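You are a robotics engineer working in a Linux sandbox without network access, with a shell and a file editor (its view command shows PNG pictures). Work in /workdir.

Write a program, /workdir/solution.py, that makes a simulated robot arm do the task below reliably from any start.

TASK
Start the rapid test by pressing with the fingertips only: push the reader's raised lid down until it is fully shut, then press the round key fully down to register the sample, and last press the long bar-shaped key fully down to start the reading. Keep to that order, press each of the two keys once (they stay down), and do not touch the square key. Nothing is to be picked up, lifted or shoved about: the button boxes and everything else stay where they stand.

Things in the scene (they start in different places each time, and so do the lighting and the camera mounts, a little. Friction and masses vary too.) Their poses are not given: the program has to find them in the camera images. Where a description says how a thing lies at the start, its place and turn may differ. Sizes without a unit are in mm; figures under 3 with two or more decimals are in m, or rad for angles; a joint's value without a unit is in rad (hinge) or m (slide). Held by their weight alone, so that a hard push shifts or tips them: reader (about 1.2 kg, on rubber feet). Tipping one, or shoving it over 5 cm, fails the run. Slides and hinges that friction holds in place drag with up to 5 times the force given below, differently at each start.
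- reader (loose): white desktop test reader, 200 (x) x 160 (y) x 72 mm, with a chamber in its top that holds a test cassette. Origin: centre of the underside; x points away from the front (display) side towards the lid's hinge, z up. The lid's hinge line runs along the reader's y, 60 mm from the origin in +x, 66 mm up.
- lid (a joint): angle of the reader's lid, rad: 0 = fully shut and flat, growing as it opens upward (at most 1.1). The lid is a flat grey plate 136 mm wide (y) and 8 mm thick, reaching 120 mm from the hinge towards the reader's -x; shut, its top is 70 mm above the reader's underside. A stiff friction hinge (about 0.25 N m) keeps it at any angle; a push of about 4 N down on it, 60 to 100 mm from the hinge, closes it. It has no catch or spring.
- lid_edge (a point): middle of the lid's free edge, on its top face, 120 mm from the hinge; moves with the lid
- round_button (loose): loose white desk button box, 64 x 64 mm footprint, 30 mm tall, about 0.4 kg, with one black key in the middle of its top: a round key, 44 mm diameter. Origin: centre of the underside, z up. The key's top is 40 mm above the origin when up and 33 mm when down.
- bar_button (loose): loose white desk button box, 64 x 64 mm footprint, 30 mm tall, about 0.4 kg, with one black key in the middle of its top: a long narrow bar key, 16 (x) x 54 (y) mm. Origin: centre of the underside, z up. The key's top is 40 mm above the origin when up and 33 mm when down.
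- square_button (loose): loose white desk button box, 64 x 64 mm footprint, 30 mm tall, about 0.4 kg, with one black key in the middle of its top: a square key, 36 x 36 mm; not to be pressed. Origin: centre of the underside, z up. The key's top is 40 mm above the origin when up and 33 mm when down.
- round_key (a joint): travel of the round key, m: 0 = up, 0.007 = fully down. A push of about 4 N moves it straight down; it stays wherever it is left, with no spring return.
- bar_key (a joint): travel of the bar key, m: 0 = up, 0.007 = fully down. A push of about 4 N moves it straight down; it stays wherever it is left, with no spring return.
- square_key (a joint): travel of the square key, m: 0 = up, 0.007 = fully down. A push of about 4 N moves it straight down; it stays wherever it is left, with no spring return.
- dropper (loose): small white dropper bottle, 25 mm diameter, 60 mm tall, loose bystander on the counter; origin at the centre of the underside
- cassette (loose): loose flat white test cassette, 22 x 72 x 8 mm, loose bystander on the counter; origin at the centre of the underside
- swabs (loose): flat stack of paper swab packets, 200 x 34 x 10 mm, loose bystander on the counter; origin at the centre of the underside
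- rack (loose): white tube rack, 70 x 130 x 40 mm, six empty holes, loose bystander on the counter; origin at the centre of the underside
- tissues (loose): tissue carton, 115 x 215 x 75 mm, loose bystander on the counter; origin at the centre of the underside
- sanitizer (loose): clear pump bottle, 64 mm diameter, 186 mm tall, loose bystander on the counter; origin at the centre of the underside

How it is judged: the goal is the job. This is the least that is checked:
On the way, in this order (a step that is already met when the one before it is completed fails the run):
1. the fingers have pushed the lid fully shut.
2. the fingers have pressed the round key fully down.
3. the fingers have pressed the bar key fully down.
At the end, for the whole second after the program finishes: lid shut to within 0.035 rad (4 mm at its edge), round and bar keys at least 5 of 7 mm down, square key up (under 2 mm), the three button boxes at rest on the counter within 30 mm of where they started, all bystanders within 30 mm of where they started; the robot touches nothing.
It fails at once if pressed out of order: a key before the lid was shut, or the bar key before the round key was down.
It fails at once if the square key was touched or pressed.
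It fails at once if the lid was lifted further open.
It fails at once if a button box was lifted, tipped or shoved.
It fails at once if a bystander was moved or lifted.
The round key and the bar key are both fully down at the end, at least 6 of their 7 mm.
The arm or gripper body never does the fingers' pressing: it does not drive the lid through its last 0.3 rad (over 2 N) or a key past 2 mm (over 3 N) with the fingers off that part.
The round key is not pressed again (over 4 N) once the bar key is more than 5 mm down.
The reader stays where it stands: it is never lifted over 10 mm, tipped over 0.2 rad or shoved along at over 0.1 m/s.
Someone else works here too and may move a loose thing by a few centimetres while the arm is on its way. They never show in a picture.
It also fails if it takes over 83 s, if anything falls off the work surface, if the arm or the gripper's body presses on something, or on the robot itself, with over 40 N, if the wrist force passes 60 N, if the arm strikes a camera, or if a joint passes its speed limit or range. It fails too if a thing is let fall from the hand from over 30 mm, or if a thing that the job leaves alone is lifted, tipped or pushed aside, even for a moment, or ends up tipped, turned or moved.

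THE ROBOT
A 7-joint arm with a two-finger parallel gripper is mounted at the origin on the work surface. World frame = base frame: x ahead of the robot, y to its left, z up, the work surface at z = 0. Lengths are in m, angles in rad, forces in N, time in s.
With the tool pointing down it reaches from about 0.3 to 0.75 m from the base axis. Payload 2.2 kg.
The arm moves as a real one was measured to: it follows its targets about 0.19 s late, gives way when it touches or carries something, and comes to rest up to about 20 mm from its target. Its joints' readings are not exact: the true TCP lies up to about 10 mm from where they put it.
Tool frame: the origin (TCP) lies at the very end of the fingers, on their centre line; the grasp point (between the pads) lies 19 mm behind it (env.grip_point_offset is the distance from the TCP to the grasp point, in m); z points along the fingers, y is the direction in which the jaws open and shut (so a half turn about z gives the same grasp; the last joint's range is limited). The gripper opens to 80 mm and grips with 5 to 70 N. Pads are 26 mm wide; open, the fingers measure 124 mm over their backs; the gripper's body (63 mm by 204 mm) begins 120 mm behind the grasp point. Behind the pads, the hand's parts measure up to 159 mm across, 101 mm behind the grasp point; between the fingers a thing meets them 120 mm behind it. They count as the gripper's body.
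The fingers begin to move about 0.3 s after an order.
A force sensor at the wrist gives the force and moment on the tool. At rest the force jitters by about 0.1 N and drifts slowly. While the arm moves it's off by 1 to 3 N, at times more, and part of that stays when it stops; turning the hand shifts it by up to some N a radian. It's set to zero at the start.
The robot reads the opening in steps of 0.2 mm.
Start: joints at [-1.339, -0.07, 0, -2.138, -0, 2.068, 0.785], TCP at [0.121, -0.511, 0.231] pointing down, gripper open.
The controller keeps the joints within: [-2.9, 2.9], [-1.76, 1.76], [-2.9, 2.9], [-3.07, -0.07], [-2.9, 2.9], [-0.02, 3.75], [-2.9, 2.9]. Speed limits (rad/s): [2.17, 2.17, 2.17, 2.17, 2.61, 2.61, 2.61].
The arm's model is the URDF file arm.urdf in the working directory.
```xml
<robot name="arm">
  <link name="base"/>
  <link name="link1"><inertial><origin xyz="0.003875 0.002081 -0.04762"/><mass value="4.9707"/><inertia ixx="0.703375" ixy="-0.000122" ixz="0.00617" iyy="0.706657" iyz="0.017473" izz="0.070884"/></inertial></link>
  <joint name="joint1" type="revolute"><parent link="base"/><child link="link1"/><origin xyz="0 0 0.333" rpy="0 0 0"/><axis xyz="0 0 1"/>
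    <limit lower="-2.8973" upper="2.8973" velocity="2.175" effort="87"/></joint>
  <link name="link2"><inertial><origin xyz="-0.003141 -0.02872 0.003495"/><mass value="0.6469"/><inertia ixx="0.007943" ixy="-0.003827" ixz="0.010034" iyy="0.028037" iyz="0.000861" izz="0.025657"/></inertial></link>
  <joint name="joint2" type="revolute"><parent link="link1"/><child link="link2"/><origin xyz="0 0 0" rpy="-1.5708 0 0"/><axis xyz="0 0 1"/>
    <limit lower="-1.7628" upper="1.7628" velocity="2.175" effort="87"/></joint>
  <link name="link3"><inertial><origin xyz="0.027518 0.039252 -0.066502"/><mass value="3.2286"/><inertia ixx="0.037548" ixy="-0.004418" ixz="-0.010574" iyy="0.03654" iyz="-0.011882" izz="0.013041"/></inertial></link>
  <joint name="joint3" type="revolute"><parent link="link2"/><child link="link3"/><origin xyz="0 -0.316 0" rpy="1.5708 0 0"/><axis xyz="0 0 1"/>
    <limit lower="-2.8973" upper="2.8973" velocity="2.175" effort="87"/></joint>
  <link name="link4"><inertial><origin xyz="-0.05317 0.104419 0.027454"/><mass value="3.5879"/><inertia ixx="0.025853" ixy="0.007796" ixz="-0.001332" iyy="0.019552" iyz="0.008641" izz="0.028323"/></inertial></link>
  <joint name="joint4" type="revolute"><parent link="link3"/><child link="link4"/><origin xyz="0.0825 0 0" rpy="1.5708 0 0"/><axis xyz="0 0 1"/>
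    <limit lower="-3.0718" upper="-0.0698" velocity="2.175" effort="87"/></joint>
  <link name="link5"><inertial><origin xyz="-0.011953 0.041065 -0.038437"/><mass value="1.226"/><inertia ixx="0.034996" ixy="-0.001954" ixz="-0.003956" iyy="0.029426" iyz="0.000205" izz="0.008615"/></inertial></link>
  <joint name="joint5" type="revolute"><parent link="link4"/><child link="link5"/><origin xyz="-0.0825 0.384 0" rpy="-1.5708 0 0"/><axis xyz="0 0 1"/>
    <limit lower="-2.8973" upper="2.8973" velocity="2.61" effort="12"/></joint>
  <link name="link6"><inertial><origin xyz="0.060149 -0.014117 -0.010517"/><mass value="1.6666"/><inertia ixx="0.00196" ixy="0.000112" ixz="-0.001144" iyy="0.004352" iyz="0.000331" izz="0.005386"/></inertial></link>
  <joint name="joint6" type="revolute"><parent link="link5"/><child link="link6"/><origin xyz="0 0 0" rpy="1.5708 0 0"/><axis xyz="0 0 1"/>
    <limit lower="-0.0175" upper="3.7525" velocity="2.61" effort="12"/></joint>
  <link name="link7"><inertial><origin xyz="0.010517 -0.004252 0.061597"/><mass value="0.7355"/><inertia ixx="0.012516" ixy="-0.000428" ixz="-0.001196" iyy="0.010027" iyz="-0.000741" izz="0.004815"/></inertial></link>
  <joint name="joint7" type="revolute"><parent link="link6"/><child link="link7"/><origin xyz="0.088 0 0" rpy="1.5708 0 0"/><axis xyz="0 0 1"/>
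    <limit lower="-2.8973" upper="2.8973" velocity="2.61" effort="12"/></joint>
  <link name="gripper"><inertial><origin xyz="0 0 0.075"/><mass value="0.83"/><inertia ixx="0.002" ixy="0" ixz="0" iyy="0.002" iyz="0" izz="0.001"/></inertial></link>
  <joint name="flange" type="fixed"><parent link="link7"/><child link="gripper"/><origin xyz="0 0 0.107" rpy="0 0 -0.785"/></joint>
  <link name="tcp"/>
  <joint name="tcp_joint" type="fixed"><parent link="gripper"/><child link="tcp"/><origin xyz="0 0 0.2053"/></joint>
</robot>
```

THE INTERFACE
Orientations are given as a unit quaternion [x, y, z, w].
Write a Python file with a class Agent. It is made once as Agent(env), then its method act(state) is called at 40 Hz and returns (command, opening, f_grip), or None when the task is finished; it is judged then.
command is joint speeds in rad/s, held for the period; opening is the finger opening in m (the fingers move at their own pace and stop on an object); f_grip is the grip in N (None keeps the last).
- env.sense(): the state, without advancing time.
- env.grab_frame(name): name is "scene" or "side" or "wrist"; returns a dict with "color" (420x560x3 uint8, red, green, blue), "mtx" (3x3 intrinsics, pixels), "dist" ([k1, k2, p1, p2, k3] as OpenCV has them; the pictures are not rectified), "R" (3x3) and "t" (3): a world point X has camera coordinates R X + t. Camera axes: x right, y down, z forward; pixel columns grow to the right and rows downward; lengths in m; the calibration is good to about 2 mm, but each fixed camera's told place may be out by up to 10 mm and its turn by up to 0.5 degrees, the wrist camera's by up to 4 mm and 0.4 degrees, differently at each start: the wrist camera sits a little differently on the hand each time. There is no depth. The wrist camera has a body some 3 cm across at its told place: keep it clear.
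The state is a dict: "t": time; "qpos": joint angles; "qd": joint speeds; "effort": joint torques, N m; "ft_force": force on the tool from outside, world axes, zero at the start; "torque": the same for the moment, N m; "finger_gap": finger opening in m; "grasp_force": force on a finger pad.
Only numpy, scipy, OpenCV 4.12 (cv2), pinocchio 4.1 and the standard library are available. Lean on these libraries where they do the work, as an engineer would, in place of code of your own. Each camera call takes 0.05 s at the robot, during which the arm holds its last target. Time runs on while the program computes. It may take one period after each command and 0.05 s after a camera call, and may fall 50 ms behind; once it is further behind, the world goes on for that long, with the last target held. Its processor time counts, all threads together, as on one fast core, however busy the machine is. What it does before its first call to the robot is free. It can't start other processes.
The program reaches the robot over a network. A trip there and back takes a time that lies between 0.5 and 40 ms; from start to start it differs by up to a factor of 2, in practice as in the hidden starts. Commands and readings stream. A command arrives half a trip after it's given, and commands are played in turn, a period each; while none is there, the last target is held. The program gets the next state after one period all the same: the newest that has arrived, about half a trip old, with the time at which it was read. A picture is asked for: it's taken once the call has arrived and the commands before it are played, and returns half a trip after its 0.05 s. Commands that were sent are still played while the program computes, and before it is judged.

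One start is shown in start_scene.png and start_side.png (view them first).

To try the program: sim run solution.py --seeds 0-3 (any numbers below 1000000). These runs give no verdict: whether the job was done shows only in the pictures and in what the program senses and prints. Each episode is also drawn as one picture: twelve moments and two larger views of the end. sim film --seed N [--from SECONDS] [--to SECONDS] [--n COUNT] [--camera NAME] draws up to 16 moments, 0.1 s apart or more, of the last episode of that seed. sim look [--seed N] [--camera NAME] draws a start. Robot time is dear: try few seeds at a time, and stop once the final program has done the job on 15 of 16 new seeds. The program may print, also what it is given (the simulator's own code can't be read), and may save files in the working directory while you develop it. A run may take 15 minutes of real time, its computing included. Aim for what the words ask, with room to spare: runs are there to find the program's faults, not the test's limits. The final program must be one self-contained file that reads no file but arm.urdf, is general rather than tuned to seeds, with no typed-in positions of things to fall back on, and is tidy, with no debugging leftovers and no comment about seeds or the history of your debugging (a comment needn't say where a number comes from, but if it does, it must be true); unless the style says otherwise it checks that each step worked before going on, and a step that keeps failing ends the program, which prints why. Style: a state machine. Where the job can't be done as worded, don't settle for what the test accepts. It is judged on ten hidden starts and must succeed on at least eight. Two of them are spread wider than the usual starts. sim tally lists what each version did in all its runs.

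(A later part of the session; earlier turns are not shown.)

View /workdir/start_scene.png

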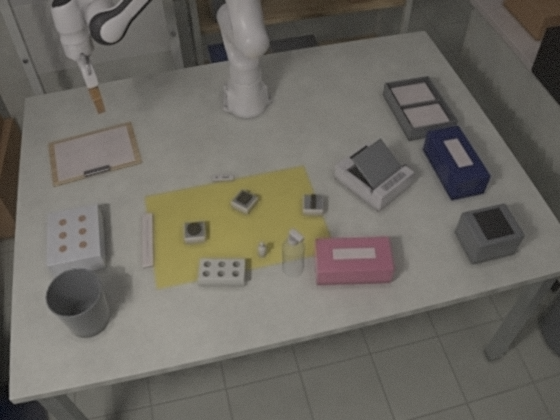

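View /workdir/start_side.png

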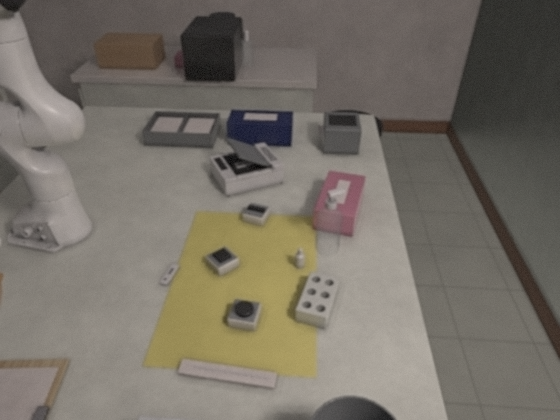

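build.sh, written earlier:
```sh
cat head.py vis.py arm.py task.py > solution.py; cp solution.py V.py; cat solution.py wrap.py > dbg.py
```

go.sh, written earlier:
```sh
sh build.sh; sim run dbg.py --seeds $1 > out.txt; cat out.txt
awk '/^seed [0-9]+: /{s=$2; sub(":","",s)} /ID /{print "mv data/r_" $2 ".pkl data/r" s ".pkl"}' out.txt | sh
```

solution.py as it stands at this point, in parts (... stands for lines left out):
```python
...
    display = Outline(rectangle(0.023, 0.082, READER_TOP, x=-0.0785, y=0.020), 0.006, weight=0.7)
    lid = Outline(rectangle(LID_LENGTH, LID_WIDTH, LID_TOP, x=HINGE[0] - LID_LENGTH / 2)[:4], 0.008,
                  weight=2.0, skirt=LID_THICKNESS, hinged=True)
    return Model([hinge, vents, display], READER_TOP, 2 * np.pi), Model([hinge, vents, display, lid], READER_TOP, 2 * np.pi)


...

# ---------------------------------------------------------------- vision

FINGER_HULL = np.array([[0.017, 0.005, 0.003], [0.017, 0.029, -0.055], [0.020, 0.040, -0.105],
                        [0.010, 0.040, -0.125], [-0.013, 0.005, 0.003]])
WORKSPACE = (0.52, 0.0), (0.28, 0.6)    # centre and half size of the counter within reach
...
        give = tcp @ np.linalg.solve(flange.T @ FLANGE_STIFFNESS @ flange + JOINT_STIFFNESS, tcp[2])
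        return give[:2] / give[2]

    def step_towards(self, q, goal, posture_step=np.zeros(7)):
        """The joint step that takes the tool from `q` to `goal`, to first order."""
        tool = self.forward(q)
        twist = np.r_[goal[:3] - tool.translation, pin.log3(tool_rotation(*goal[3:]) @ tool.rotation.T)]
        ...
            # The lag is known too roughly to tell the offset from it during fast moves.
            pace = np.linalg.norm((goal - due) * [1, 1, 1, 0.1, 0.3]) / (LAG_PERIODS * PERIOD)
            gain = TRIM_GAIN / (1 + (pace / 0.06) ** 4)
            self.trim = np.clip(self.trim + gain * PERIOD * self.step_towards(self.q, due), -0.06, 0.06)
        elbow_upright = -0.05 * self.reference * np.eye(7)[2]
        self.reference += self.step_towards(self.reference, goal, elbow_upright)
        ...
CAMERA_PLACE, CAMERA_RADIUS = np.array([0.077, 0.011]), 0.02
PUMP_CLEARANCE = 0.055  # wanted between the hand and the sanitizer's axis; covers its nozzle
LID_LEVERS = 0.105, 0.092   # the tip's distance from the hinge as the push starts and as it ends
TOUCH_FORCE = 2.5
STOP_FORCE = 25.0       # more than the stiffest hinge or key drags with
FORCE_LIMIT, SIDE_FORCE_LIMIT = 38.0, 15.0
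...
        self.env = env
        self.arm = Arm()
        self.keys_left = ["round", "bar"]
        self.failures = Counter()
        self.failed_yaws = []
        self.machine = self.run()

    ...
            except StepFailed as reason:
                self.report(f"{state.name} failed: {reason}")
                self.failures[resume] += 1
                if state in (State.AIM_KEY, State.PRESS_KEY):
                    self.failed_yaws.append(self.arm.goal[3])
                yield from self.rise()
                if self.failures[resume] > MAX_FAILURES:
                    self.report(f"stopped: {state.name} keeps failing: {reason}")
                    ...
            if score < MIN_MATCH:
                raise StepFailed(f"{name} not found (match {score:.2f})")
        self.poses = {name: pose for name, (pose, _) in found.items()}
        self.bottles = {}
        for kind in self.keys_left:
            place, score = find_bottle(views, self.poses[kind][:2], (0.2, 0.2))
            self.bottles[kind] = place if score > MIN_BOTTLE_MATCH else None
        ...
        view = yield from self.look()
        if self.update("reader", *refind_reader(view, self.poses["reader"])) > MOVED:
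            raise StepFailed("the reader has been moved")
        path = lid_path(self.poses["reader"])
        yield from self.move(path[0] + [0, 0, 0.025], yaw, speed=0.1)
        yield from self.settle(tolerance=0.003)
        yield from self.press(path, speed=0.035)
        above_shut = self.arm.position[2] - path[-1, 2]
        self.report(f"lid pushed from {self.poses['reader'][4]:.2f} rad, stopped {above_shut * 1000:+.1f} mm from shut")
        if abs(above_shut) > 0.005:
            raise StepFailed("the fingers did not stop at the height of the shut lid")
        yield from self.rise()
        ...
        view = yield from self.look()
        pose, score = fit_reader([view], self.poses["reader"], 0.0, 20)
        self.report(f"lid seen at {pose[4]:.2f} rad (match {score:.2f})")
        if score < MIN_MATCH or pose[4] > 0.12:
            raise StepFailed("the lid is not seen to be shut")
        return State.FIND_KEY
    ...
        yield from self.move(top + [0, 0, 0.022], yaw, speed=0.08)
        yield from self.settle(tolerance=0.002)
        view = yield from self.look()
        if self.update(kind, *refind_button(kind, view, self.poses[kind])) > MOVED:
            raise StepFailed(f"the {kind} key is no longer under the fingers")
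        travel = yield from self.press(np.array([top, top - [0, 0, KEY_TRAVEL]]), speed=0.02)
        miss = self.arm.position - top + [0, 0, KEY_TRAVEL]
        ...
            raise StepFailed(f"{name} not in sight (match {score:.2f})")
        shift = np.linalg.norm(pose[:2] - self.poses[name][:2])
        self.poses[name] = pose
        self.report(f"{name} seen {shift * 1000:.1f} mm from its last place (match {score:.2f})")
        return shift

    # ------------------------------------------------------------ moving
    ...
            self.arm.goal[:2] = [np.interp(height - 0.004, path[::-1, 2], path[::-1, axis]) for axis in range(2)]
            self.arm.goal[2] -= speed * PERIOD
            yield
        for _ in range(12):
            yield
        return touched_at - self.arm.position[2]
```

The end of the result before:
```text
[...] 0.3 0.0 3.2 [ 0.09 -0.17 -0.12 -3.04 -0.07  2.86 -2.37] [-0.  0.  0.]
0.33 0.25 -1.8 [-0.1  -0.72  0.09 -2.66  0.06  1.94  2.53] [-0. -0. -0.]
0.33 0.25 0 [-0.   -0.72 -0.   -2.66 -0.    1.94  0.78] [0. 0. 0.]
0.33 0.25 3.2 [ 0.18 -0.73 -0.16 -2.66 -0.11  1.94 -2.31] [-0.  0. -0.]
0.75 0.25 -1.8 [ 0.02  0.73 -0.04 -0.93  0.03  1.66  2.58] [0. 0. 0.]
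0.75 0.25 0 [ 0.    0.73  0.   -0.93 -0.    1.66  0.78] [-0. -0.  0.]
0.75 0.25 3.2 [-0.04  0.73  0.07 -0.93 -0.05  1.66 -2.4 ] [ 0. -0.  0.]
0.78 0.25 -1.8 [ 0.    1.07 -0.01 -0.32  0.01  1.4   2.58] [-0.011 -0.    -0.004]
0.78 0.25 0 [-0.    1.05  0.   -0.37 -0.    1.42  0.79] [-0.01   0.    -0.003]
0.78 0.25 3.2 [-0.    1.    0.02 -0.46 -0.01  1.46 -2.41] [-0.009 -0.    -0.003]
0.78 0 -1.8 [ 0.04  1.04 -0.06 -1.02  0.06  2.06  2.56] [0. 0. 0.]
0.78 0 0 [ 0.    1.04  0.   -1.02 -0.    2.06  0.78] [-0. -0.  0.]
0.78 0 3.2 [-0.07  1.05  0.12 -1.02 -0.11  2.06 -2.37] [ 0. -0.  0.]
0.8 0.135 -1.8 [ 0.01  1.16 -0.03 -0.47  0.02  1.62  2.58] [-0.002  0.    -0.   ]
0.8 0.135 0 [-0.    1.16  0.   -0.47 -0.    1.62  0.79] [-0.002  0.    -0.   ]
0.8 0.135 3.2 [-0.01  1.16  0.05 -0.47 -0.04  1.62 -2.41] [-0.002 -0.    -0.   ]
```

```bash
cd /workdir; python3 - <<'E'
def sub(fn,pairs):
    s=open(fn).read()
    for a,b in pairs:
        assert s.count(a)>=1,a
        s=s.replace(a,b)
    open(fn,'w').write(s)
sub('task.py',[
('''        if self.update(kind, *refind_button(kind, view, self.poses[kind])) > MOVED:
            raise''','''        pose, score = refind_button(kind, view, self.poses[kind])
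        if score < MIN_MATCH or np.linalg.norm(pose[:2] - top[:2]) > MOVED / 2:
            raise'''),
('''        self.report(f"{name} seen {shift * 1000:.1f} mm from its last place (match {score:.2f})")
''','''        if shift > MOVED:
            self.report(f"{name} has been moved by {shift * 1000:.0f} mm")
'''),
('''        self.failures = Counter()
''','''        self.poses, self.bottles = {}, {}
        self.failures = Counter()
'''),
("        self.bottles = {}\n",""),
('''                if state in (State.AIM_KEY, State.PRESS_KEY):
                    self.failed_yaws.append(self.arm.goal[3])
''','''                if state in (State.AIM_KEY, State.PRESS_KEY):
                    self.failed_yaws.append(self.arm.goal[3])
'''),
('''        self.report(f"lid pushed from {self.poses['reader'][4]:.2f} rad, stopped {above_shut * 1000:+.1f} mm from shut")
''','''        self.report(f"lid pushed down from {angle:.2f} rad, stopped {above_shut * 1000:+.1f} mm from shut")
'''),
('''        path = lid_path(self.poses["reader"])
''','''        path, angle = lid_path(self.poses["reader"]), self.poses["reader"][4]
'''),
("or pose[4] > 0.12:","or pose[4] > LID_LOOKS_SHUT:"),
("TOUCH_FORCE = 2.5","LID_LOOKS_SHUT = 0.12   # one picture tells the angle only roughly; the stop's height is the fine check\nTOUCH_FORCE = 2.5"),
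('''        for _ in range(12):
            yield
''','''        for _ in range(LAG_PERIODS + 4):
            yield
'''),
])
sub('vis.py',[("    return Model([hinge, vents, display], READER_TOP, 2 * np.pi), Model([hinge, vents, display, lid], READER_TOP, 2 * np.pi)",
"    markings = [hinge, vents, display]\n    return Model(markings, READER_TOP, 2 * np.pi), Model(markings + [lid], READER_TOP, 2 * np.pi)"),
("FINGER_HULL = np","# One shut finger in the tool frame, with a margin; the other is its mirror image.\nFINGER_HULL = np"),
])
sub('arm.py',[("posture_step=np.zeros(7)):\n        \"\"\"The joint step that takes the tool from `q` to `goal`, to first order.\"\"\"","posture_step):\n        \"\"\"The joint step nearest to `posture_step` that takes the tool from `q` to `goal`, to first order.\"\"\""),
("            self.trim = np.clip(self.trim + gain * PERIOD * self.step_towards(self.q, due), -0.06, 0.06)","            offset = self.step_towards(self.q, due, np.zeros(7))\n            self.trim = np.clip(self.trim + gain * PERIOD * offset, -0.06, 0.06)")])
s=open('head.py').read()
open('head.py','w').write('''"""Starts the rapid test: shuts the reader's lid, presses the round key, then the bar key.

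Things are found by fitting their outlines to wrist pictures, first from a survey of the counter and again
at each stage of the approach. The shut fingertips then push down until the wrist feels a hard stop.
"""
'''+s)
E
sh build.sh; cat solution.py; awk 'length>120' solution.py
```

```bash
cd /workdir; sh go.sh 20-25 | cut -c1-220
```

```text
"""Starts the rapid test: shuts the reader's lid, presses the round key, then the bar key.

Things are found by fitting their outlines to wrist pictures, first from a survey of the counter and again
at each stage of the approach. The shut fingertips then push down until the wrist feels a hard stop.
"""
from collections import Counter, deque
from dataclasses import dataclass
from enum import Enum, auto
from itertools import pairwise

import cv2
import numpy as np
import pinocchio as pin
from scipy.ndimage import maximum_filter
from scipy.optimize import Bounds, differential_evolution, linear_sum_assignment

cv2.setNumThreads(1)

# ---------------------------------------------------------------- shapes of things

KEY_UP, KEY_TRAVEL, BOX_TOP = 0.040, 0.007, 0.030
READER_TOP, LID_TOP, HINGE = 0.072, 0.070, np.array([0.060, 0.0, 0.066])
LID_LENGTH, LID_WIDTH, LID_THICKNESS, LID_MAX = 0.120, 0.136, 0.008, 1.1
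BOTTLE_RADIUS, BOTTLE_SHOULDER = 0.032, 0.125


class Outline:
    """Points along a chain of corners that has a darker patch on its left, seen from above."""

    def __init__(self, corners, step, weight=1.0, skirt=0.0, hinged=False):
        self.weight = weight
        self.skirt = skirt      # depth of the equally dark side wall below the edge
        self.hinged = hinged    # turns with the reader's lid
        points, tangents = [], []
        for a, b in pairwise(np.array(corners)):
            length = np.linalg.norm(b - a)
            count = max(1, round(length / step))
            points += [a + (b - a) * (i + 0.5) / count for i in range(count)]
            tangents += [(b - a) / length] * count
        self.points, self.tangents = np.array(points), np.array(tangents)

    def place(self, poses, eye):
        """The silhouette seen from `eye` for each of m poses: world points and tangents, (m, n, 3)."""
        points, tangents, down = self.points, self.tangents, np.array([0.0, 0.0, -self.skirt])
        if self.hinged:
            angle = poses[:, 4:5]
            points = HINGE + turn_lid(points - HINGE, angle)
            tangents, down = turn_lid(tangents, angle), turn_lid(down, angle)
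        yaw = poses[:, 3:4]
        points, tangents = turn_z(points, yaw) + poses[:, None, :3], turn_z(tangents, yaw)
        if self.skirt:
            down = turn_z(down, yaw)
            wall_in_sight = ((eye - points) * np.cross(down, tangents)).sum(-1, keepdims=True) > 0
            points = points + wall_in_sight * down
        return points, tangents


@dataclass
class Model:
    """A thing's outlines. Its pose is (x, y, z, yaw, lid angle)."""
    outlines: list
    plane: float            # height at which its outlines are searched for
    symmetry: float         # turn after which it looks the same


def wrap(angle):
    return (angle + np.pi) % (2 * np.pi) - np.pi


def turn_z(vectors, yaw):
    x, y, z = np.moveaxis(vectors, -1, 0)
    c, s = np.cos(yaw), np.sin(yaw)
    return np.stack(np.broadcast_arrays(c * x - s * y, s * x + c * y, z), axis=-1)


def turn_lid(vectors, angle):
    x, y, z = np.moveaxis(vectors, -1, 0)
    c, s = np.cos(angle), np.sin(angle)
    return np.stack(np.broadcast_arrays(c * x + s * z, y, c * z - s * x), axis=-1)


def rectangle(size_x, size_y, z, x=0.0, y=0.0):
    return [(x + i * size_x / 2, y + j * size_y / 2, z) for i, j in ((1, 1), (-1, 1), (-1, -1), (1, -1), (1, 1))]


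def arc(radius, z, start, stop, count):
    return [(radius * np.cos(a), radius * np.sin(a), z) for a in np.linspace(start, stop, count + 1)]


def button_model(key_corners, symmetry):
    plate = Outline(rectangle(0.057, 0.057, BOX_TOP), 0.006)
    key = Outline(key_corners, 0.004, skirt=KEY_UP - BOX_TOP)
    return Model([plate, key], (KEY_UP + BOX_TOP) / 2, symmetry)


def reader_models():
    """The markings on the reader's top, without and with the lid."""
    hinge = Outline([(HINGE[0], -0.06, READER_TOP), (HINGE[0], 0.06, READER_TOP)], 0.006, weight=0.5)
    vents = Outline(rectangle(0.0226, 0.100, READER_TOP, x=0.0805), 0.006)
    display = Outline(rectangle(0.023, 0.082, READER_TOP, x=-0.0785, y=0.020), 0.006, weight=0.7)
    lid = Outline(rectangle(LID_LENGTH, LID_WIDTH, LID_TOP, x=HINGE[0] - LID_LENGTH / 2)[:4], 0.008,
                  weight=2.0, skirt=LID_THICKNESS, hinged=True)
    markings = [hinge, vents, display]
    return Model(markings, READER_TOP, 2 * np.pi), Model(markings + [lid], READER_TOP, 2 * np.pi)


def bottle_outline():
    """The silhouette of the sanitizer's body for an eye above it on its -x side."""
    far = arc(BOTTLE_RADIUS, BOTTLE_SHOULDER, -np.pi / 2, np.pi / 2, 8)
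    near = arc(BOTTLE_RADIUS, 0.0, np.pi / 2, 3 * np.pi / 2, 12)
    return Outline(far + near + far[:1], 0.015)


BUTTONS = {
    "round": button_model(arc(0.022, KEY_UP, 0, 2 * np.pi, 36), np.pi / 2),
    "bar": button_model(rectangle(0.016, 0.054, KEY_UP), np.pi),
    "square": button_model(rectangle(0.036, 0.036, KEY_UP), np.pi / 2),
}
READER_BODY, READER = reader_models()
BOTTLE = bottle_outline()

# ---------------------------------------------------------------- vision

# One shut finger in the tool frame, with a margin; the other is its mirror image.
FINGER_HULL = np.array([[0.017, 0.005, 0.003], [0.017, 0.029, -0.055], [0.020, 0.040, -0.105],
                        [0.010, 0.040, -0.125], [-0.013, 0.005, 0.003]])
WORKSPACE = (0.52, 0.0), (0.28, 0.6)    # centre and half size of the counter within reach
REFIND_REACH = (0.06, 0.06)
LID_RAISED = 0.25
HEIGHT_SLACK = 0.005                    # a fit's freedom in z, which absorbs the camera's error in height
CLEAR_EDGE, FAINT_EDGE = 0.06, 0.015    # slopes of log brightness, per pixel


class View:
    """A wrist picture as log brightness and its slope; NaN where the shut fingers hide the scene."""

    def __init__(self, frame, tool, uncalibrated_tool):
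        to_camera = pin.SE3(frame["R"], frame["t"]) * uncalibrated_tool * tool.inverse()
        self.rotation, self.shift = to_camera.rotation, to_camera.translation
        self.eye = -self.rotation.T @ self.shift
        self.matrix, self.dist = frame["mtx"], frame["dist"]
        grey = cv2.cvtColor(frame["color"], cv2.COLOR_RGB2GRAY).astype(np.float32)
        self.image = np.log(cv2.GaussianBlur(grey, (0, 0), 0.8) + 10.0)
        hull = np.vstack([FINGER_HULL, FINGER_HULL * [1, -1, 1]]) @ tool.rotation.T + tool.translation
        hidden = np.zeros(grey.shape, np.uint8)
        cv2.fillConvexPoly(hidden, cv2.convexHull(self.project(hull).astype(np.int32)), 1)
        self.image[hidden > 0] = np.nan
        self.slope = np.dstack([cv2.Sobel(self.image, -1, *order, scale=1 / 8) for order in ((1, 0), (0, 1))])

    def project(self, points):
        """Pixels of an array of world points of any shape, with radial distortion."""
        camera = points @ self.rotation.T + self.shift
        rays = camera[..., :2] / np.maximum(camera[..., 2:], 0.01)
        r2 = np.minimum(rays[..., :1] ** 2 + rays[..., 1:] ** 2, 2.0)
        rays = rays * (1 + r2 * (self.dist[0] + r2 * (self.dist[1] + r2 * self.dist[4])))
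        return (rays * np.diag(self.matrix)[:2] + self.matrix[:2, 2]).astype(np.float32)

    def edges(self, outline, poses, contrast=CLEAR_EDGE):
        """Evidence, up to 1, of the outline's edge at each of its points; NaN where hidden."""
        points, tangents = outline.place(poses, self.eye)
        pixels = self.project(points)
        tu, tv = np.moveaxis(self.project(points + 0.002 * tangents) - pixels, -1, 0)
        su, sv = np.moveaxis(sample(self.slope, pixels), -1, 0)
        strength = np.hypot(su, sv)
        alignment = (sv * tu - su * tv) / (strength * np.hypot(tu, tv) + 1e-9)
        if outline.hinged:      # the lid is darker than the counter but lighter than the chamber behind it
            alignment = np.abs(alignment)
        return np.maximum(alignment ** 7 * np.tanh(strength / contrast), -0.3)


def sample(image, pixels):
    return cv2.remap(image, pixels, None, cv2.INTER_LINEAR, borderValue=(np.nan,) * 4)


def mean_evidence(evidence, least):
    """The mean of each row, in which fewer than `least` visible points count pro rata."""
    return np.nansum(evidence, axis=1) / np.maximum(np.isfinite(evidence).sum(1), least)


def match(model, views, poses):
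    """How well the views show the model at each of the poses, up to 1."""
    scores = [mean_evidence(np.hstack([view.edges(outline, poses) for view in views]), 0.5 * len(outline.points))
              for outline in model.outlines]
    return np.average(scores, axis=0, weights=[outline.weight for outline in model.outlines])


def refine(model, views, guess, generations, shift, turn, swing=0.0):
    """The best pose within a `shift`, a `turn` and a `swing` of the lid from `guess`, and its match."""
    reach = np.array([shift, shift, 0.0, turn, swing])
    low, high = guess - reach, guess + reach
    low[2], high[2] = -HEIGHT_SLACK, HEIGHT_SLACK
    best = differential_evolution(lambda poses: -match(model, views, poses.T), Bounds(low, high),
                                  x0=guess, popsize=10, maxiter=generations, tol=0, polish=False, rng=0,
                                  vectorized=True, updating="deferred")
    return best.x, -best.fun


def counter_grid(centre, half_size, z, cell):
    xs, ys = (np.arange(c - h, c + h, cell) for c, h in zip(centre, half_size))
    return np.stack(np.meshgrid(xs, ys, [z], indexing="ij"), axis=-1)[:, :, 0]


def search(models, views, centre, half_size, count, cell):
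    """The `count` likeliest poses of any of the models in a rectangle of the counter.

    Correlates their outlines, at every yaw, with the views' edge directions mapped onto the models' plane.
    """
    radius = int(max(np.hypot(*o.points.T[:2]).max() for m in models for o in m.outlines) / cell) + 2
    grid = counter_grid(centre, np.add(half_size, radius * cell), models[0].plane, cell)
    fields = []
    for view in views:
        slope = np.array(np.gradient(cv2.GaussianBlur(sample(view.image, view.project(grid)), (3, 3), 0)))
        fields.append(slope / (np.hypot(*slope) + CLEAR_EDGE))
    field = (np.nansum(fields, axis=0) / np.maximum(np.isfinite(fields).sum(0), 1)).astype(np.float32)

    best, best_yaw = np.full(grid.shape[:2], -np.inf), np.zeros(grid.shape[:2])
    for model in models:
        for yaw in np.linspace(0, model.symmetry, int(model.symmetry * radius / 2) + 1, endpoint=False):
            kernel = np.zeros((2 * radius + 1, 2 * radius + 1, 3), np.float32)
            for outline in model.outlines:
                cells = np.rint(turn_z(outline.points, yaw)[:, :2] / cell).astype(int) + radius
                normals = turn_z(outline.tangents, yaw - np.pi / 2)
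                np.add.at(kernel, tuple(cells.T), normals * outline.weight / len(cells))
            response = sum(cv2.filter2D(field[i], -1, kernel[..., i]) for i in range(2))
            best_yaw[response > best] = yaw
            best = np.maximum(best, response)
    inside = (np.abs(grid[..., :2] - centre) <= half_size).all(-1)
    peaks = np.argwhere((best == maximum_filter(best, int(0.06 / cell))) & inside)
    peaks = sorted(map(tuple, peaks), key=lambda peak: -best[peak])[:count]
    return [np.array([*grid[peak][:2], 0.0, best_yaw[peak], 0.0]) for peak in peaks]


def fit_reader(views, guess, least_angle, generations):
    """The reader fitted near `guess` with its lid at any angle from `least_angle` up: pose and match."""
    guess, _ = refine(READER_BODY, views, guess, 10, shift=0.008, turn=0.08)
    poses = np.array([[*guess[:4], angle] for angle in np.arange(least_angle, LID_MAX + 0.02, 0.02)])
    guess = poses[np.argmax(match(READER, views, poses))]
    return refine(READER, views, guess, generations, shift=0.004, turn=0.03, swing=0.08)


def fit_button(kind, views, guess):
    """One kind of button fitted near `guess`, at any quarter turn: pose and match."""
    model = BUTTONS[kind]
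    return best_fit(refine(model, views, guess + [0, 0, 0, turn, 0], 12, shift=0.005, turn=0.25)
                    for turn in np.arange(0, model.symmetry - 0.1, np.pi / 2))


def best_fit(fits):
    return max(fits, key=lambda fit: fit[1], default=(None, 0.0))


def find_reader(views):
    """The reader with its lid raised, anywhere on the counter: pose and match."""
    guesses = search([READER_BODY], views, *WORKSPACE, count=3, cell=0.004)
    return best_fit(fit_reader(views, guess + [0, 0, 0, turn, 0], LID_RAISED, 8)
                    for guess in guesses for turn in (0, np.pi))


def find_buttons(views):
    """The three button boxes, told apart by the best one-to-one assignment: {kind: (pose, match)}."""
    guesses = search(list(BUTTONS.values()), views, *WORKSPACE, count=5, cell=0.003)
    fits = {kind: [fit_button(kind, views, guess) for guess in guesses] for kind in BUTTONS}
    _, chosen = linear_sum_assignment([[score for _, score in row] for row in fits.values()], maximize=True)
    return {kind: fits[kind][index] for kind, index in zip(BUTTONS, chosen)}


def refind_reader(view, last):
    """The reader, which may have been moved a little since it was seen at `last`: pose and match."""
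    guesses = search([READER_BODY], [view], last[:2], REFIND_REACH, count=1, cell=0.003)
    for guess in guesses:       # its markings look much the same after a half turn
        guess[3] = last[3] + wrap(2 * (guess[3] - last[3])) / 2
    return best_fit(fit_reader([view], guess, 0.0, 20) for guess in [last] + guesses)


def refind_button(kind, view, last):
    """A button box, which may have been moved a little since it was seen at `last`: pose and match."""
    guesses = search([BUTTONS[kind]], [view], last[:2], REFIND_REACH, count=1, cell=0.002)
    pose, _ = best_fit(fit_button(kind, [view], guess) for guess in [last] + guesses)
    return refine(BUTTONS[kind], [view], pose, 15, shift=0.002, turn=0.05)


def find_bottle(views, centre, half_size):
    """The sanitizer's likeliest place in a rectangle of the counter, and its match."""
    places = counter_grid(centre, half_size, 0.0, 0.004).reshape(-1, 3)
    evidence = []
    for view in views:
        away = places - view.eye
        evidence.append(view.edges(BOTTLE, np.column_stack([places, np.arctan2(away[:, 1], away[:, 0])]), FAINT_EDGE))
    scores = mean_evidence(np.hstack(evidence), 1.5 * len(BOTTLE.points))
    return places[np.argmax(scores), :2], scores.max()


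# ---------------------------------------------------------------- arm

PERIOD = 0.025
LAG_PERIODS = 8         # how late the arm follows its targets
JOINT_SPEED = 1.5
TRIM_GAIN = 3.0
# True joint angles minus their readings, calibrated by bringing wrist views of the same things into agreement.
JOINT_OFFSETS = np.array([0.0, 0.0, 0.005, -0.002, 0.023, -0.001, 0.006])
# The controller's springs at the joints and at the flange, checked against the torque readings at rest.
JOINT_STIFFNESS = np.diag([40.0, 30.0, 50.0, 25.0, 35.0, 25.0, 10.0])
FLANGE_STIFFNESS = np.diag([400.0, 400.0, 400.0, 15.0, 15.0, 15.0])


def tool_rotation(yaw, tilt):
< truncated lines 307-360 >
...oal.copy(), self.past_goals[0]
        self.past_goals.append(self.goal.copy())
        if self.pressing:
            goal[:2] += self.lean() * min(goal[2] - self.position[2] + 0.003, 0.0)
        else:
            # The lag is known too roughly to tell the offset from it during fast moves.
            pace = np.linalg.norm((goal - due) * [1, 1, 1, 0.1, 0.3]) / (LAG_PERIODS * PERIOD)
            gain = TRIM_GAIN / (1 + (pace / 0.06) ** 4)
            offset = self.step_towards(self.q, due, np.zeros(7))
            self.trim = np.clip(self.trim + gain * PERIOD * offset, -0.06, 0.06)
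        elbow_upright = -0.05 * self.reference * np.eye(7)[2]
        self.reference += self.step_towards(self.reference, goal, elbow_upright)
        wanted = np.clip(self.reference + self.trim, self.model.lowerPositionLimit + 0.05,
                         self.model.upperPositionLimit - 0.05)
        step = wanted - self.target
        step /= max(1.0, np.abs(step).max() / (JOINT_SPEED * PERIOD))
        self.target += step
        return step / PERIOD


# ---------------------------------------------------------------- the job

SURVEY_STOPS = [(-0.65, 0.42, 0.38, 0.1), (-0.35, 0.56, 0.41, 0.26), (-0.05, 0.42, 0.38, 0.1),
                (0.15, 0.56, 0.41, 0.26), (0.55, 0.50, 0.40, 0.18)]     # bearing, radius, height, tilt
TRAVEL_HEIGHT = 0.25    # fingertips above everything on the counter
AIM_HEIGHT = 0.135      # fingertips above the sanitizer's shoulder
TIP_HALF_WIDTH = 0.013
BODY_HALF_SIZE = np.array([0.0315, 0.102])
CAMERA_PLACE, CAMERA_RADIUS = np.array([0.077, 0.011]), 0.02
PUMP_CLEARANCE = 0.055  # wanted between the hand and the sanitizer's axis; covers its nozzle
LID_LEVERS = 0.105, 0.092   # the tip's distance from the hinge as the push starts and as it ends
LID_LOOKS_SHUT = 0.12   # one picture tells the angle only roughly; the stop's height is the fine check
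TOUCH_FORCE = 2.5
STOP_FORCE = 25.0       # more than the stiffest hinge or key drags with
FORCE_LIMIT, SIDE_FORCE_LIMIT = 38.0, 15.0
MIN_MATCH, MIN_BOTTLE_MATCH = 0.35, 0.47
MOVED = 0.012           # a thing found this far from where it was last seen is looked at afresh
MAX_FAILURES = 3        # per step
TIME_LIMIT = 79.0


class State(Enum):
    SURVEY = auto()
    FIND_LID = auto()
    PUSH_LID = auto()
    CHECK_LID = auto()
    FIND_KEY = auto()
    AIM_KEY = auto()
    PRESS_KEY = auto()
    DONE = auto()


class StepFailed(Exception):
    pass


def on_thing(pose, point):
    """A point given in a thing's frame, in the world."""
    return [*pose[:2], 0.0] + turn_z(np.array(point), pose[3])


def bearing(pose):
    return np.arctan2(pose[1], pose[0])


def lid_yaw(reader):
    """The hand's yaw with the tip's long side across the hinge, within the last joint's range."""
    turn = wrap(reader[3] - bearing(reader))
    return bearing(reader) + (turn if abs(turn) < 1.8 else wrap(turn + np.pi))


def lid_path(reader):
    """TCP positions that shut the lid, from the top down.

    The tip creeps towards the hinge, so that its friction holds the reader down instead of dragging it forwards.
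    """
    angles, levers = np.linspace(max(reader[4], 0.05), 0.0, 30), np.linspace(*LID_LEVERS, 30)
    contacts = HINGE + turn_lid(np.column_stack([-levers, 0 * levers, 0 * levers + LID_THICKNESS / 2]), angles)
    return on_thing(reader, contacts + [TIP_HALF_WIDTH, 0, 0])


def key_yaw(kind, button, bottle, failed_yaws):
    """The hand's yaw that keeps it off the sanitizer, lays the tip across the bar and turns the wrist least.

    Yaws that have failed are avoided, since another one moves the camera out of any glare.
    """
    turns = np.arange(-1.8, 3.3, 0.1)
    yaws = bearing(button) + turns
    cost = 0.3 * np.abs(turns) + sum(2.0 * (np.abs(yaws - failed) < 0.8) for failed in failed_yaws)
    if kind == "bar":
        cost += np.sin(yaws - button[3]) ** 2
    if bottle is not None:
        seen = turn_z(np.r_[bottle - button[:2], 0.0], -yaws)[:, :2]
        from_body = np.linalg.norm(np.maximum(np.abs(seen) - BODY_HALF_SIZE, 0), axis=1)
        from_camera = np.linalg.norm(seen - CAMERA_PLACE, axis=1) - CAMERA_RADIUS
        cost += 200 * np.maximum(PUMP_CLEARANCE - from_body, 0) + 20 * np.maximum(PUMP_CLEARANCE - from_camera, 0)
    return yaws[np.argmin(cost)]


class Agent:
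    """Each state is a generator that yields once per period and returns the next state."""

    def __init__(self, env):
        self.env = env
        self.arm = Arm()
        self.keys_left = ["round", "bar"]
        self.poses, self.bottles = {}, {}
        self.failures = Counter()
        self.failed_yaws = []
        self.machine = self.run()

    def act(self, state):
        self.time = state["t"]
        self.arm.read(state)
        if self.time > TIME_LIMIT:
            self.report("stopped: out of time")
            return None
        try:
            next(self.machine)
        except StopIteration:
            return None
        return self.arm.command(), 0.0, 30.0

    def report(self, text):
        print(f"{self.time:5.1f} s  {text}")

    def run(self):
        states = {      # what each state does, and where to resume if it fails
            State.SURVEY: (self.survey, State.SURVEY),
            State.FIND_LID: (self.find_lid, State.FIND_LID),
            State.PUSH_LID: (self.push_lid, State.FIND_LID),
            State.CHECK_LID: (self.check_lid, State.FIND_LID),
            State.FIND_KEY: (self.find_key, State.FIND_KEY),
            State.AIM_KEY: (self.aim_key, State.FIND_KEY),
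            State.PRESS_KEY: (self.press_key, State.FIND_KEY),
        }
        state = State.SURVEY
        while state is not State.DONE:
            step, resume = states[state]
            try:
                state = yield from step()
            except StepFailed as reason:
                self.report(f"{state.name} failed: {reason}")
                self.failures[resume] += 1
                if state in (State.AIM_KEY, State.PRESS_KEY):
                    self.failed_yaws.append(self.arm.goal[3])
                yield from self.rise()
                if self.failures[resume] > MAX_FAILURES:
                    self.report(f"stopped: {state.name} keeps failing: {reason}")
                    return
                state = resume
        yield from self.settle()
        self.report("done: lid shut, round key and bar key pressed")

    # ------------------------------------------------------------ states

    def survey(self):
        views = []
        for stop_bearing, radius, height, tilt in SURVEY_STOPS:
            yaw = stop_bearing + 0.1 * self.failures[State.SURVEY]
            yield from self.move([radius * np.cos(yaw), radius * np.sin(yaw), height], yaw, tilt)
            views.append((yield from self.look()))
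        found = {"reader": find_reader(views), **find_buttons(views)}
        for name, (_, score) in found.items():
            if score < MIN_MATCH:
                raise StepFailed(f"{name} not found (match {score:.2f})")
        self.poses = {name: pose for name, (pose, _) in found.items()}
        for kind in self.keys_left:
            place, score = find_bottle(views, self.poses[kind][:2], (0.2, 0.2))
            self.bottles[kind] = place if score > MIN_BOTTLE_MATCH else None
        self.report("found " + ", ".join(f"{name} at {pose[:2].round(3)} (match {score:.2f})"
                                         for name, (pose, score) in found.items()))
        return State.FIND_LID

    def find_lid(self):
        yield from self.hover(self.poses["reader"], lid_yaw(self.poses["reader"]), 0.07, State.FIND_LID)
        view = yield from self.look()
        self.update("reader", *refind_reader(view, self.poses["reader"]))
        return State.PUSH_LID

    def push_lid(self):
        yaw = lid_yaw(self.poses["reader"])
        yield from self.move(lid_path(self.poses["reader"])[0] + [0, 0, 0.035], yaw, speed=0.15)
        view = yield from self.look()
        if self.update("reader", *refind_reader(view, self.poses["reader"])) > MOVED:
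            raise StepFailed("the reader has been moved")
        path, angle = lid_path(self.poses["reader"]), self.poses["reader"][4]
        yield from self.move(path[0] + [0, 0, 0.025], yaw, speed=0.1)
        yield from self.settle(tolerance=0.003)
        yield from self.press(path, speed=0.035)
        above_shut = self.arm.position[2] - path[-1, 2]
        self.report(f"lid pushed down from {angle:.2f} rad, stopped {above_shut * 1000:+.1f} mm from shut")
        if abs(above_shut) > 0.005:
            raise StepFailed("the fingers did not stop at the height of the shut lid")
        yield from self.rise()
        return State.CHECK_LID

    def check_lid(self):
        view = yield from self.look()
        pose, score = fit_reader([view], self.poses["reader"], 0.0, 20)
        self.report(f"lid seen at {pose[4]:.2f} rad (match {score:.2f})")
        if score < MIN_MATCH or pose[4] > LID_LOOKS_SHUT:
            raise StepFailed("the lid is not seen to be shut")
        return State.FIND_KEY

    def find_key(self):
        kind = self.keys_left[0]
        button = self.poses[kind]
        yield from self.hover(button, key_yaw(kind, button, self.bottles[kind], self.failed_yaws), 0.04, State.FIND_KEY)
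        view = yield from self.look()
        pose, score = refind_button(kind, view, button)
        if any(fit_button(other, [view], pose)[1] > score for other in BUTTONS if other != kind):
            raise StepFailed(f"the key in sight does not look like the {kind} key")
        self.update(kind, pose, score)
        return State.AIM_KEY

    def aim_key(self):
        kind = self.keys_left[0]
        button = self.poses[kind]
        yaw = key_yaw(kind, button, self.bottles[kind], self.failed_yaws)
        spot = on_thing([*button[:3], yaw], [-0.015, 0.0, AIM_HEIGHT])
        if abs(yaw - self.arm.goal[3]) > 0.3:
            yield from self.move([*spot[:2], TRAVEL_HEIGHT], yaw)
        yield from self.move(spot, yaw, speed=0.15)
        view = yield from self.look()
        if self.update(kind, *refind_button(kind, view, button)) > MOVED:
            yield from self.rise()
            return State.FIND_KEY
        return State.PRESS_KEY

    def press_key(self):
        kind, yaw = self.keys_left[0], self.arm.goal[3]
        top = on_thing(self.poses[kind], [0.0, 0.0, KEY_UP])
        yield from self.move(top + [0, 0, 0.022], yaw, speed=0.08)
        yield from self.settle(tolerance=0.002)
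        view = yield from self.look()
        pose, score = refind_button(kind, view, self.poses[kind])
        if score < MIN_MATCH or np.linalg.norm(pose[:2] - top[:2]) > MOVED / 2:
            raise StepFailed(f"the {kind} key is no longer under the fingers")
        travel = yield from self.press(np.array([top, top - [0, 0, KEY_TRAVEL]]), speed=0.02)
        miss = self.arm.position - top + [0, 0, KEY_TRAVEL]
        self.report(f"{kind} key gave {travel * 1000:.1f} mm, stopped {(miss * 1000).round(1)} mm from fully down")
        if np.hypot(*miss[:2]) > 0.012 or (travel < KEY_TRAVEL - 0.001 and abs(miss[2]) > 0.002):
            raise StepFailed(f"the {kind} key did not go fully down under the fingers")
        yield from self.rise()
        self.keys_left.pop(0)
        self.failures[State.FIND_KEY], self.failed_yaws = 0, []
        return State.FIND_KEY if self.keys_left else State.DONE

    # ------------------------------------------------------------ looking

    def look(self):
        yield from self.settle()
        return View(self.env.grab_frame("wrist"), self.arm.tool, self.arm.uncalibrated_tool)

    def update(self, name, pose, score):
        """Takes a new sighting of a thing; returns how far it is from the last."""
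        if score < MIN_MATCH:
            raise StepFailed(f"{name} not in sight (match {score:.2f})")
        shift = np.linalg.norm(pose[:2] - self.poses[name][:2])
        self.poses[name] = pose
        if shift > MOVED:
            self.report(f"{name} has been moved by {shift * 1000:.0f} mm")
        return shift

    # ------------------------------------------------------------ moving

    def move(self, position, yaw, tilt=0.0, speed=0.3):
        start, end = self.arm.goal.copy(), np.array([*position, yaw, tilt])
        duration = max(np.linalg.norm((end - start)[:3]) / speed, np.abs(end - start)[3:].max() / 0.8, 0.5)
        for u in np.linspace(0, 1, int(duration / PERIOD))[1:]:
            self.arm.goal = start + (end - start) * u * u * (3 - 2 * u)
            yield

    def settle(self, tolerance=np.inf):
        """Waits until the arm is almost at rest, within `tolerance` of its goal across the counter."""
        for period in range(int(3.0 / PERIOD)):
            error = np.linalg.norm(self.arm.position[:2] - self.arm.goal[:2])
            if period > LAG_PERIODS + 4 and self.arm.speed < 0.06 and error < tolerance:
                return
            yield
        if error > 2 * tolerance:
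            raise StepFailed(f"the arm stays {error * 1000:.0f} mm from its goal")

    def hover(self, pose, yaw, stand_off, state):
        """Goes to look at a thing from travel height; after each failure from another side, to shift any glare."""
        side = (0.0, 0.08, -0.08, 0.0)[self.failures[state]]
        yield from self.move(on_thing([*pose[:3], yaw], [-stand_off, side, TRAVEL_HEIGHT]), yaw)

    def rise(self):
        """Lets go of whatever is pressed and goes straight up to travel height."""
        x, y, z, yaw, tilt = self.arm.goal
        if self.arm.pressing:
            yield from self.move([x, y, self.arm.position[2] + 0.02], yaw, speed=0.08)
            self.arm.pressing = False
        if z < TRAVEL_HEIGHT:
            yield from self.move([x, y, TRAVEL_HEIGHT], yaw, tilt, speed=0.2)

    def press(self, path, speed):
        """Pushes down along a falling path until a hard stop; returns how far the part gave way."""
        forces = []
        for _ in range(6):
            forces.append(self.arm.force)
            yield
        bias, touched_at = np.mean(forces, axis=0), None
        while True:
            force, height = self.arm.force - bias, self.arm.position[2]
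            if touched_at is None and force[2] > TOUCH_FORCE:
                touched_at, self.arm.pressing = height, True
            if force[2] > STOP_FORCE and height < path[-1, 2] + 0.008:
                break
            if force[2] > FORCE_LIMIT or np.hypot(*force[:2]) > SIDE_FORCE_LIMIT:
                raise StepFailed(f"the fingers are blocked, with {force.round(1)} N")
            if height < path[-1, 2] - 0.01 or self.arm.goal[2] < height - 0.09:
                raise StepFailed("the fingers met no stop")
            self.arm.goal[:2] = [np.interp(height - 0.004, path[::-1, 2], path[::-1, axis]) for axis in range(2)]
            self.arm.goal[2] -= speed * PERIOD
            yield
        for _ in range(LAG_PERIODS + 4):
            yield
        return touched_at - self.arm.position[2]
```

```text
seed 20: ran (45.01 s, 3.52 s of it while the program computed)
  peaks (forces smoothed over 0.04 s; joint_speed as a share of its limit): {'wrist_N': 27.81, 'joint_speed': 0.67}; upsets: ['reader was moved 26 mm at 12.9 s']
  printed:
      9.4 s  found reader at [0.478 0.199] (match 0.86), round at [ 0.633 -0.175] (match 0.84), bar at [ 0.416 -0.101] (match 0.76), square at [ 0.475 -0.35 ] (match 0.80)
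     13.3 s  reader has been moved by 27 mm
     19.7 s  lid pushed down from 0.63 rad, stopped -0.4 mm from shut
     21.5 s  lid seen at 0.01 rad (match 0.80)
     31.2 s  round key gave 8.8 mm, stopped [ 0.9 -0.5 -0.1] mm from fully down
       after [-0.6  0.6 -3.8  9.5  0. ] 0.82
     41.3 s  bar key gave 8.8 mm, stopped [-0.5 -0.2 -1.3] mm from fully down
       after [-0.7  0.3 -4.2 -3.8  0. ] 0.88
     43.7 s  done: lid shut, round key and bar key pressed
    ID 26141
seed 21: ran (48.1 s, 3.77 s of it while the program computed)
  peaks (forces smoothed over 0.04 s; joint_speed as a share of its limit): {'wrist_N': 26.78, 'joint_speed': 0.58}
  printed:
      9.9 s  found reader at [0.533 0.352] (match 0.79), round at [0.58  0.026] (match 0.73), bar at [ 0.592 -0.269] (match 0.65), square at [ 0.461 -0.405] (match 0.75)
     21.8 s  lid pushed down from 0.70 rad, stopped -0.0 mm from shut
     23.7 s  lid seen at 0.00 rad (match 0.87)
     32.8 s  round key gave 8.8 mm, stopped [ 0.6 -0.1 -0.3] mm from fully down
       after [-0.1 -0.4 -6.7  1.8  0. ] 0.77
     44.4 s  bar key gave 9.4 mm, stopped [-1.  -1.  -0.6] mm from fully down
       after [ 1.1 -0.9 -5.9  0.1  0. ] 0.76
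     46.8 s  done: lid shut, round key and bar key pressed
    ID 31421
seed 22: ran (47.59 s, 3.48 s of it while the program computed)
  peaks (forces smoothed over 0.04 s; joint_speed as a share of its limit): {'wrist_N': 27.16, 'joint_speed': 0.54}
  printed:
      9.4 s  found reader at [0.585 0.292] (match 0.73), round at [ 0.452 -0.195] (match 0.77), bar at [ 0.578 -0.204] (match 0.70), square at [0.48  0.012] (match 0.78)
     20.3 s  lid pushed down from 0.65 rad, stopped -0.0 mm from shut
     22.2 s  lid seen at 0.03 rad (match 0.83)
     32.2 s  round key gave 8.6 mm, stopped [ 1.  -0.8 -0.6] mm from fully down
       after [ 1.  -0.6 -2.1  6.5  0. ] 0.91
     43.9 s  bar key gave 9.2 mm, stopped [-2.8  1.  -0.9] mm from fully down
       after [ 0.9 -0.3 -0.8  8.6  0. ] 0.9
     46.3 s  done: lid shut, round key and bar key pressed
    ID 34419
seed 23: ran (48.39 s, 3.9 s of it while the program computed)
  peaks (forces smoothed over 0.04 s; joint_speed as a share of its limit): {'wrist_N': 26.57, 'joint_speed': 0.42}; upsets: ['reader was moved 27 mm at 14.2 s']
  printed:
      9.9 s  found reader at [0.635 0.174] (match 0.79), round at [ 0.631 -0.314] (match 0.81), bar at [0.616 0.007] (match 0.70), square at [ 0.49  -0.039] (match 0.80)
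     14.6 s  reader has been moved by 29 mm
     21.8 s  lid pushed down from 0.71 rad, stopped +0.1 mm from shut
     23.6 s  lid seen at 0.04 rad (match 0.85)
     33.4 s  round key gave 8.9 mm, stopped [-1.5  0.6  0.2] mm from fully down
       after [-0.  -0.4 -1.9 -1.5  0. ] 0.87
     44.7 s  bar key gave 9.3 mm, stopped [-0.5  0.1 -0.8] mm from fully down
       after [ -0.5   0.3  -5.3 -11.2   0. ] 0.85
     47.1 s  done: lid shut, round key and bar key pressed
    ID 26110
seed 24: ran (45.7 s, 3.41 s of it while the program computed)
  peaks (forces smoothed over 0.04 s; joint_speed as a share of its limit): {'wrist_N': 27.65, 'joint_speed': 0.51}; upsets: ['reader was moved 35 mm at 13.1 s']
  printed:
      9.4 s  found reader at [0.489 0.28 ] (match 0.82), round at [0.554 0.036] (match 0.75), bar at [ 0.474 -0.2  ] (match 0.78), square at [ 0.617 -0.061] (match 0.78)
     13.9 s  reader has been moved by 36 mm
     20.2 s  lid pushed down from 0.65 rad, stopped -0.4 mm from shut
     22.1 s  lid seen at -0.02 rad (match 0.78)
     31.1 s  round key gave 8.7 mm, stopped [ 1.  -0.1 -0.4] mm from fully down
       after [-0.1  0.9 -4.  -7.4  0. ] 0.87
     42.0 s  bar key gave 8.9 mm, stopped [-0.4  0.2 -1. ] mm from fully down
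       after [  0.4   0.2  -4.  -13.4   0. ] 0.93
     44.4 s  done: lid shut, round key and bar key pressed
    ID 29397
seed 25: ran (46.93 s, 3.31 s of it while the program computed)
  peaks (forces smoothed over 0.04 s; joint_speed as a share of its limit): {'wrist_N': 28.19, 'joint_speed': 0.55}
  printed:
      9.9 s  found reader at [0.526 0.137] (match 0.76), round at [ 0.477 -0.255] (match 0.83), bar at [ 0.579 -0.378] (match 0.74), square at [ 0.501 -0.111] (match 0.79)
     20.4 s  lid pushed down from 0.50 rad, stopped -0.3 mm from shut
     22.2 s  lid seen at 0.10 rad (match 0.78)
     31.7 s  round key gave 8.6 mm, stopped [ 0.9 -0.8 -0.4] mm from fully down
       after [ 0.1  0.6 -6.  -9.5  0. ] 0.8
     43.2 s  bar key gave 9.3 mm, stopped [-2.7  1.6 -0.5] mm from fully down
       after [ 0.2  0.2 -5.4 17.8  0. ] 0.84
     45.6 s  done: lid shut, round key and bar key pressed
    ID 30635
seed 20 drawn, picture: /workdir/pics/film_24_20.png
seed 21 drawn, picture: /workdir/pics/film_24_21.png
seed 22 drawn, picture: /workdir/pics/film_24_22.png
seed 23 drawn, picture: /workdir/pics/film_24_23.png
seed 24 drawn, picture: /workdir/pics/film_24_24.png
seed 25 drawn, picture: /workdir/pics/film_24_25.png
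6 run
```

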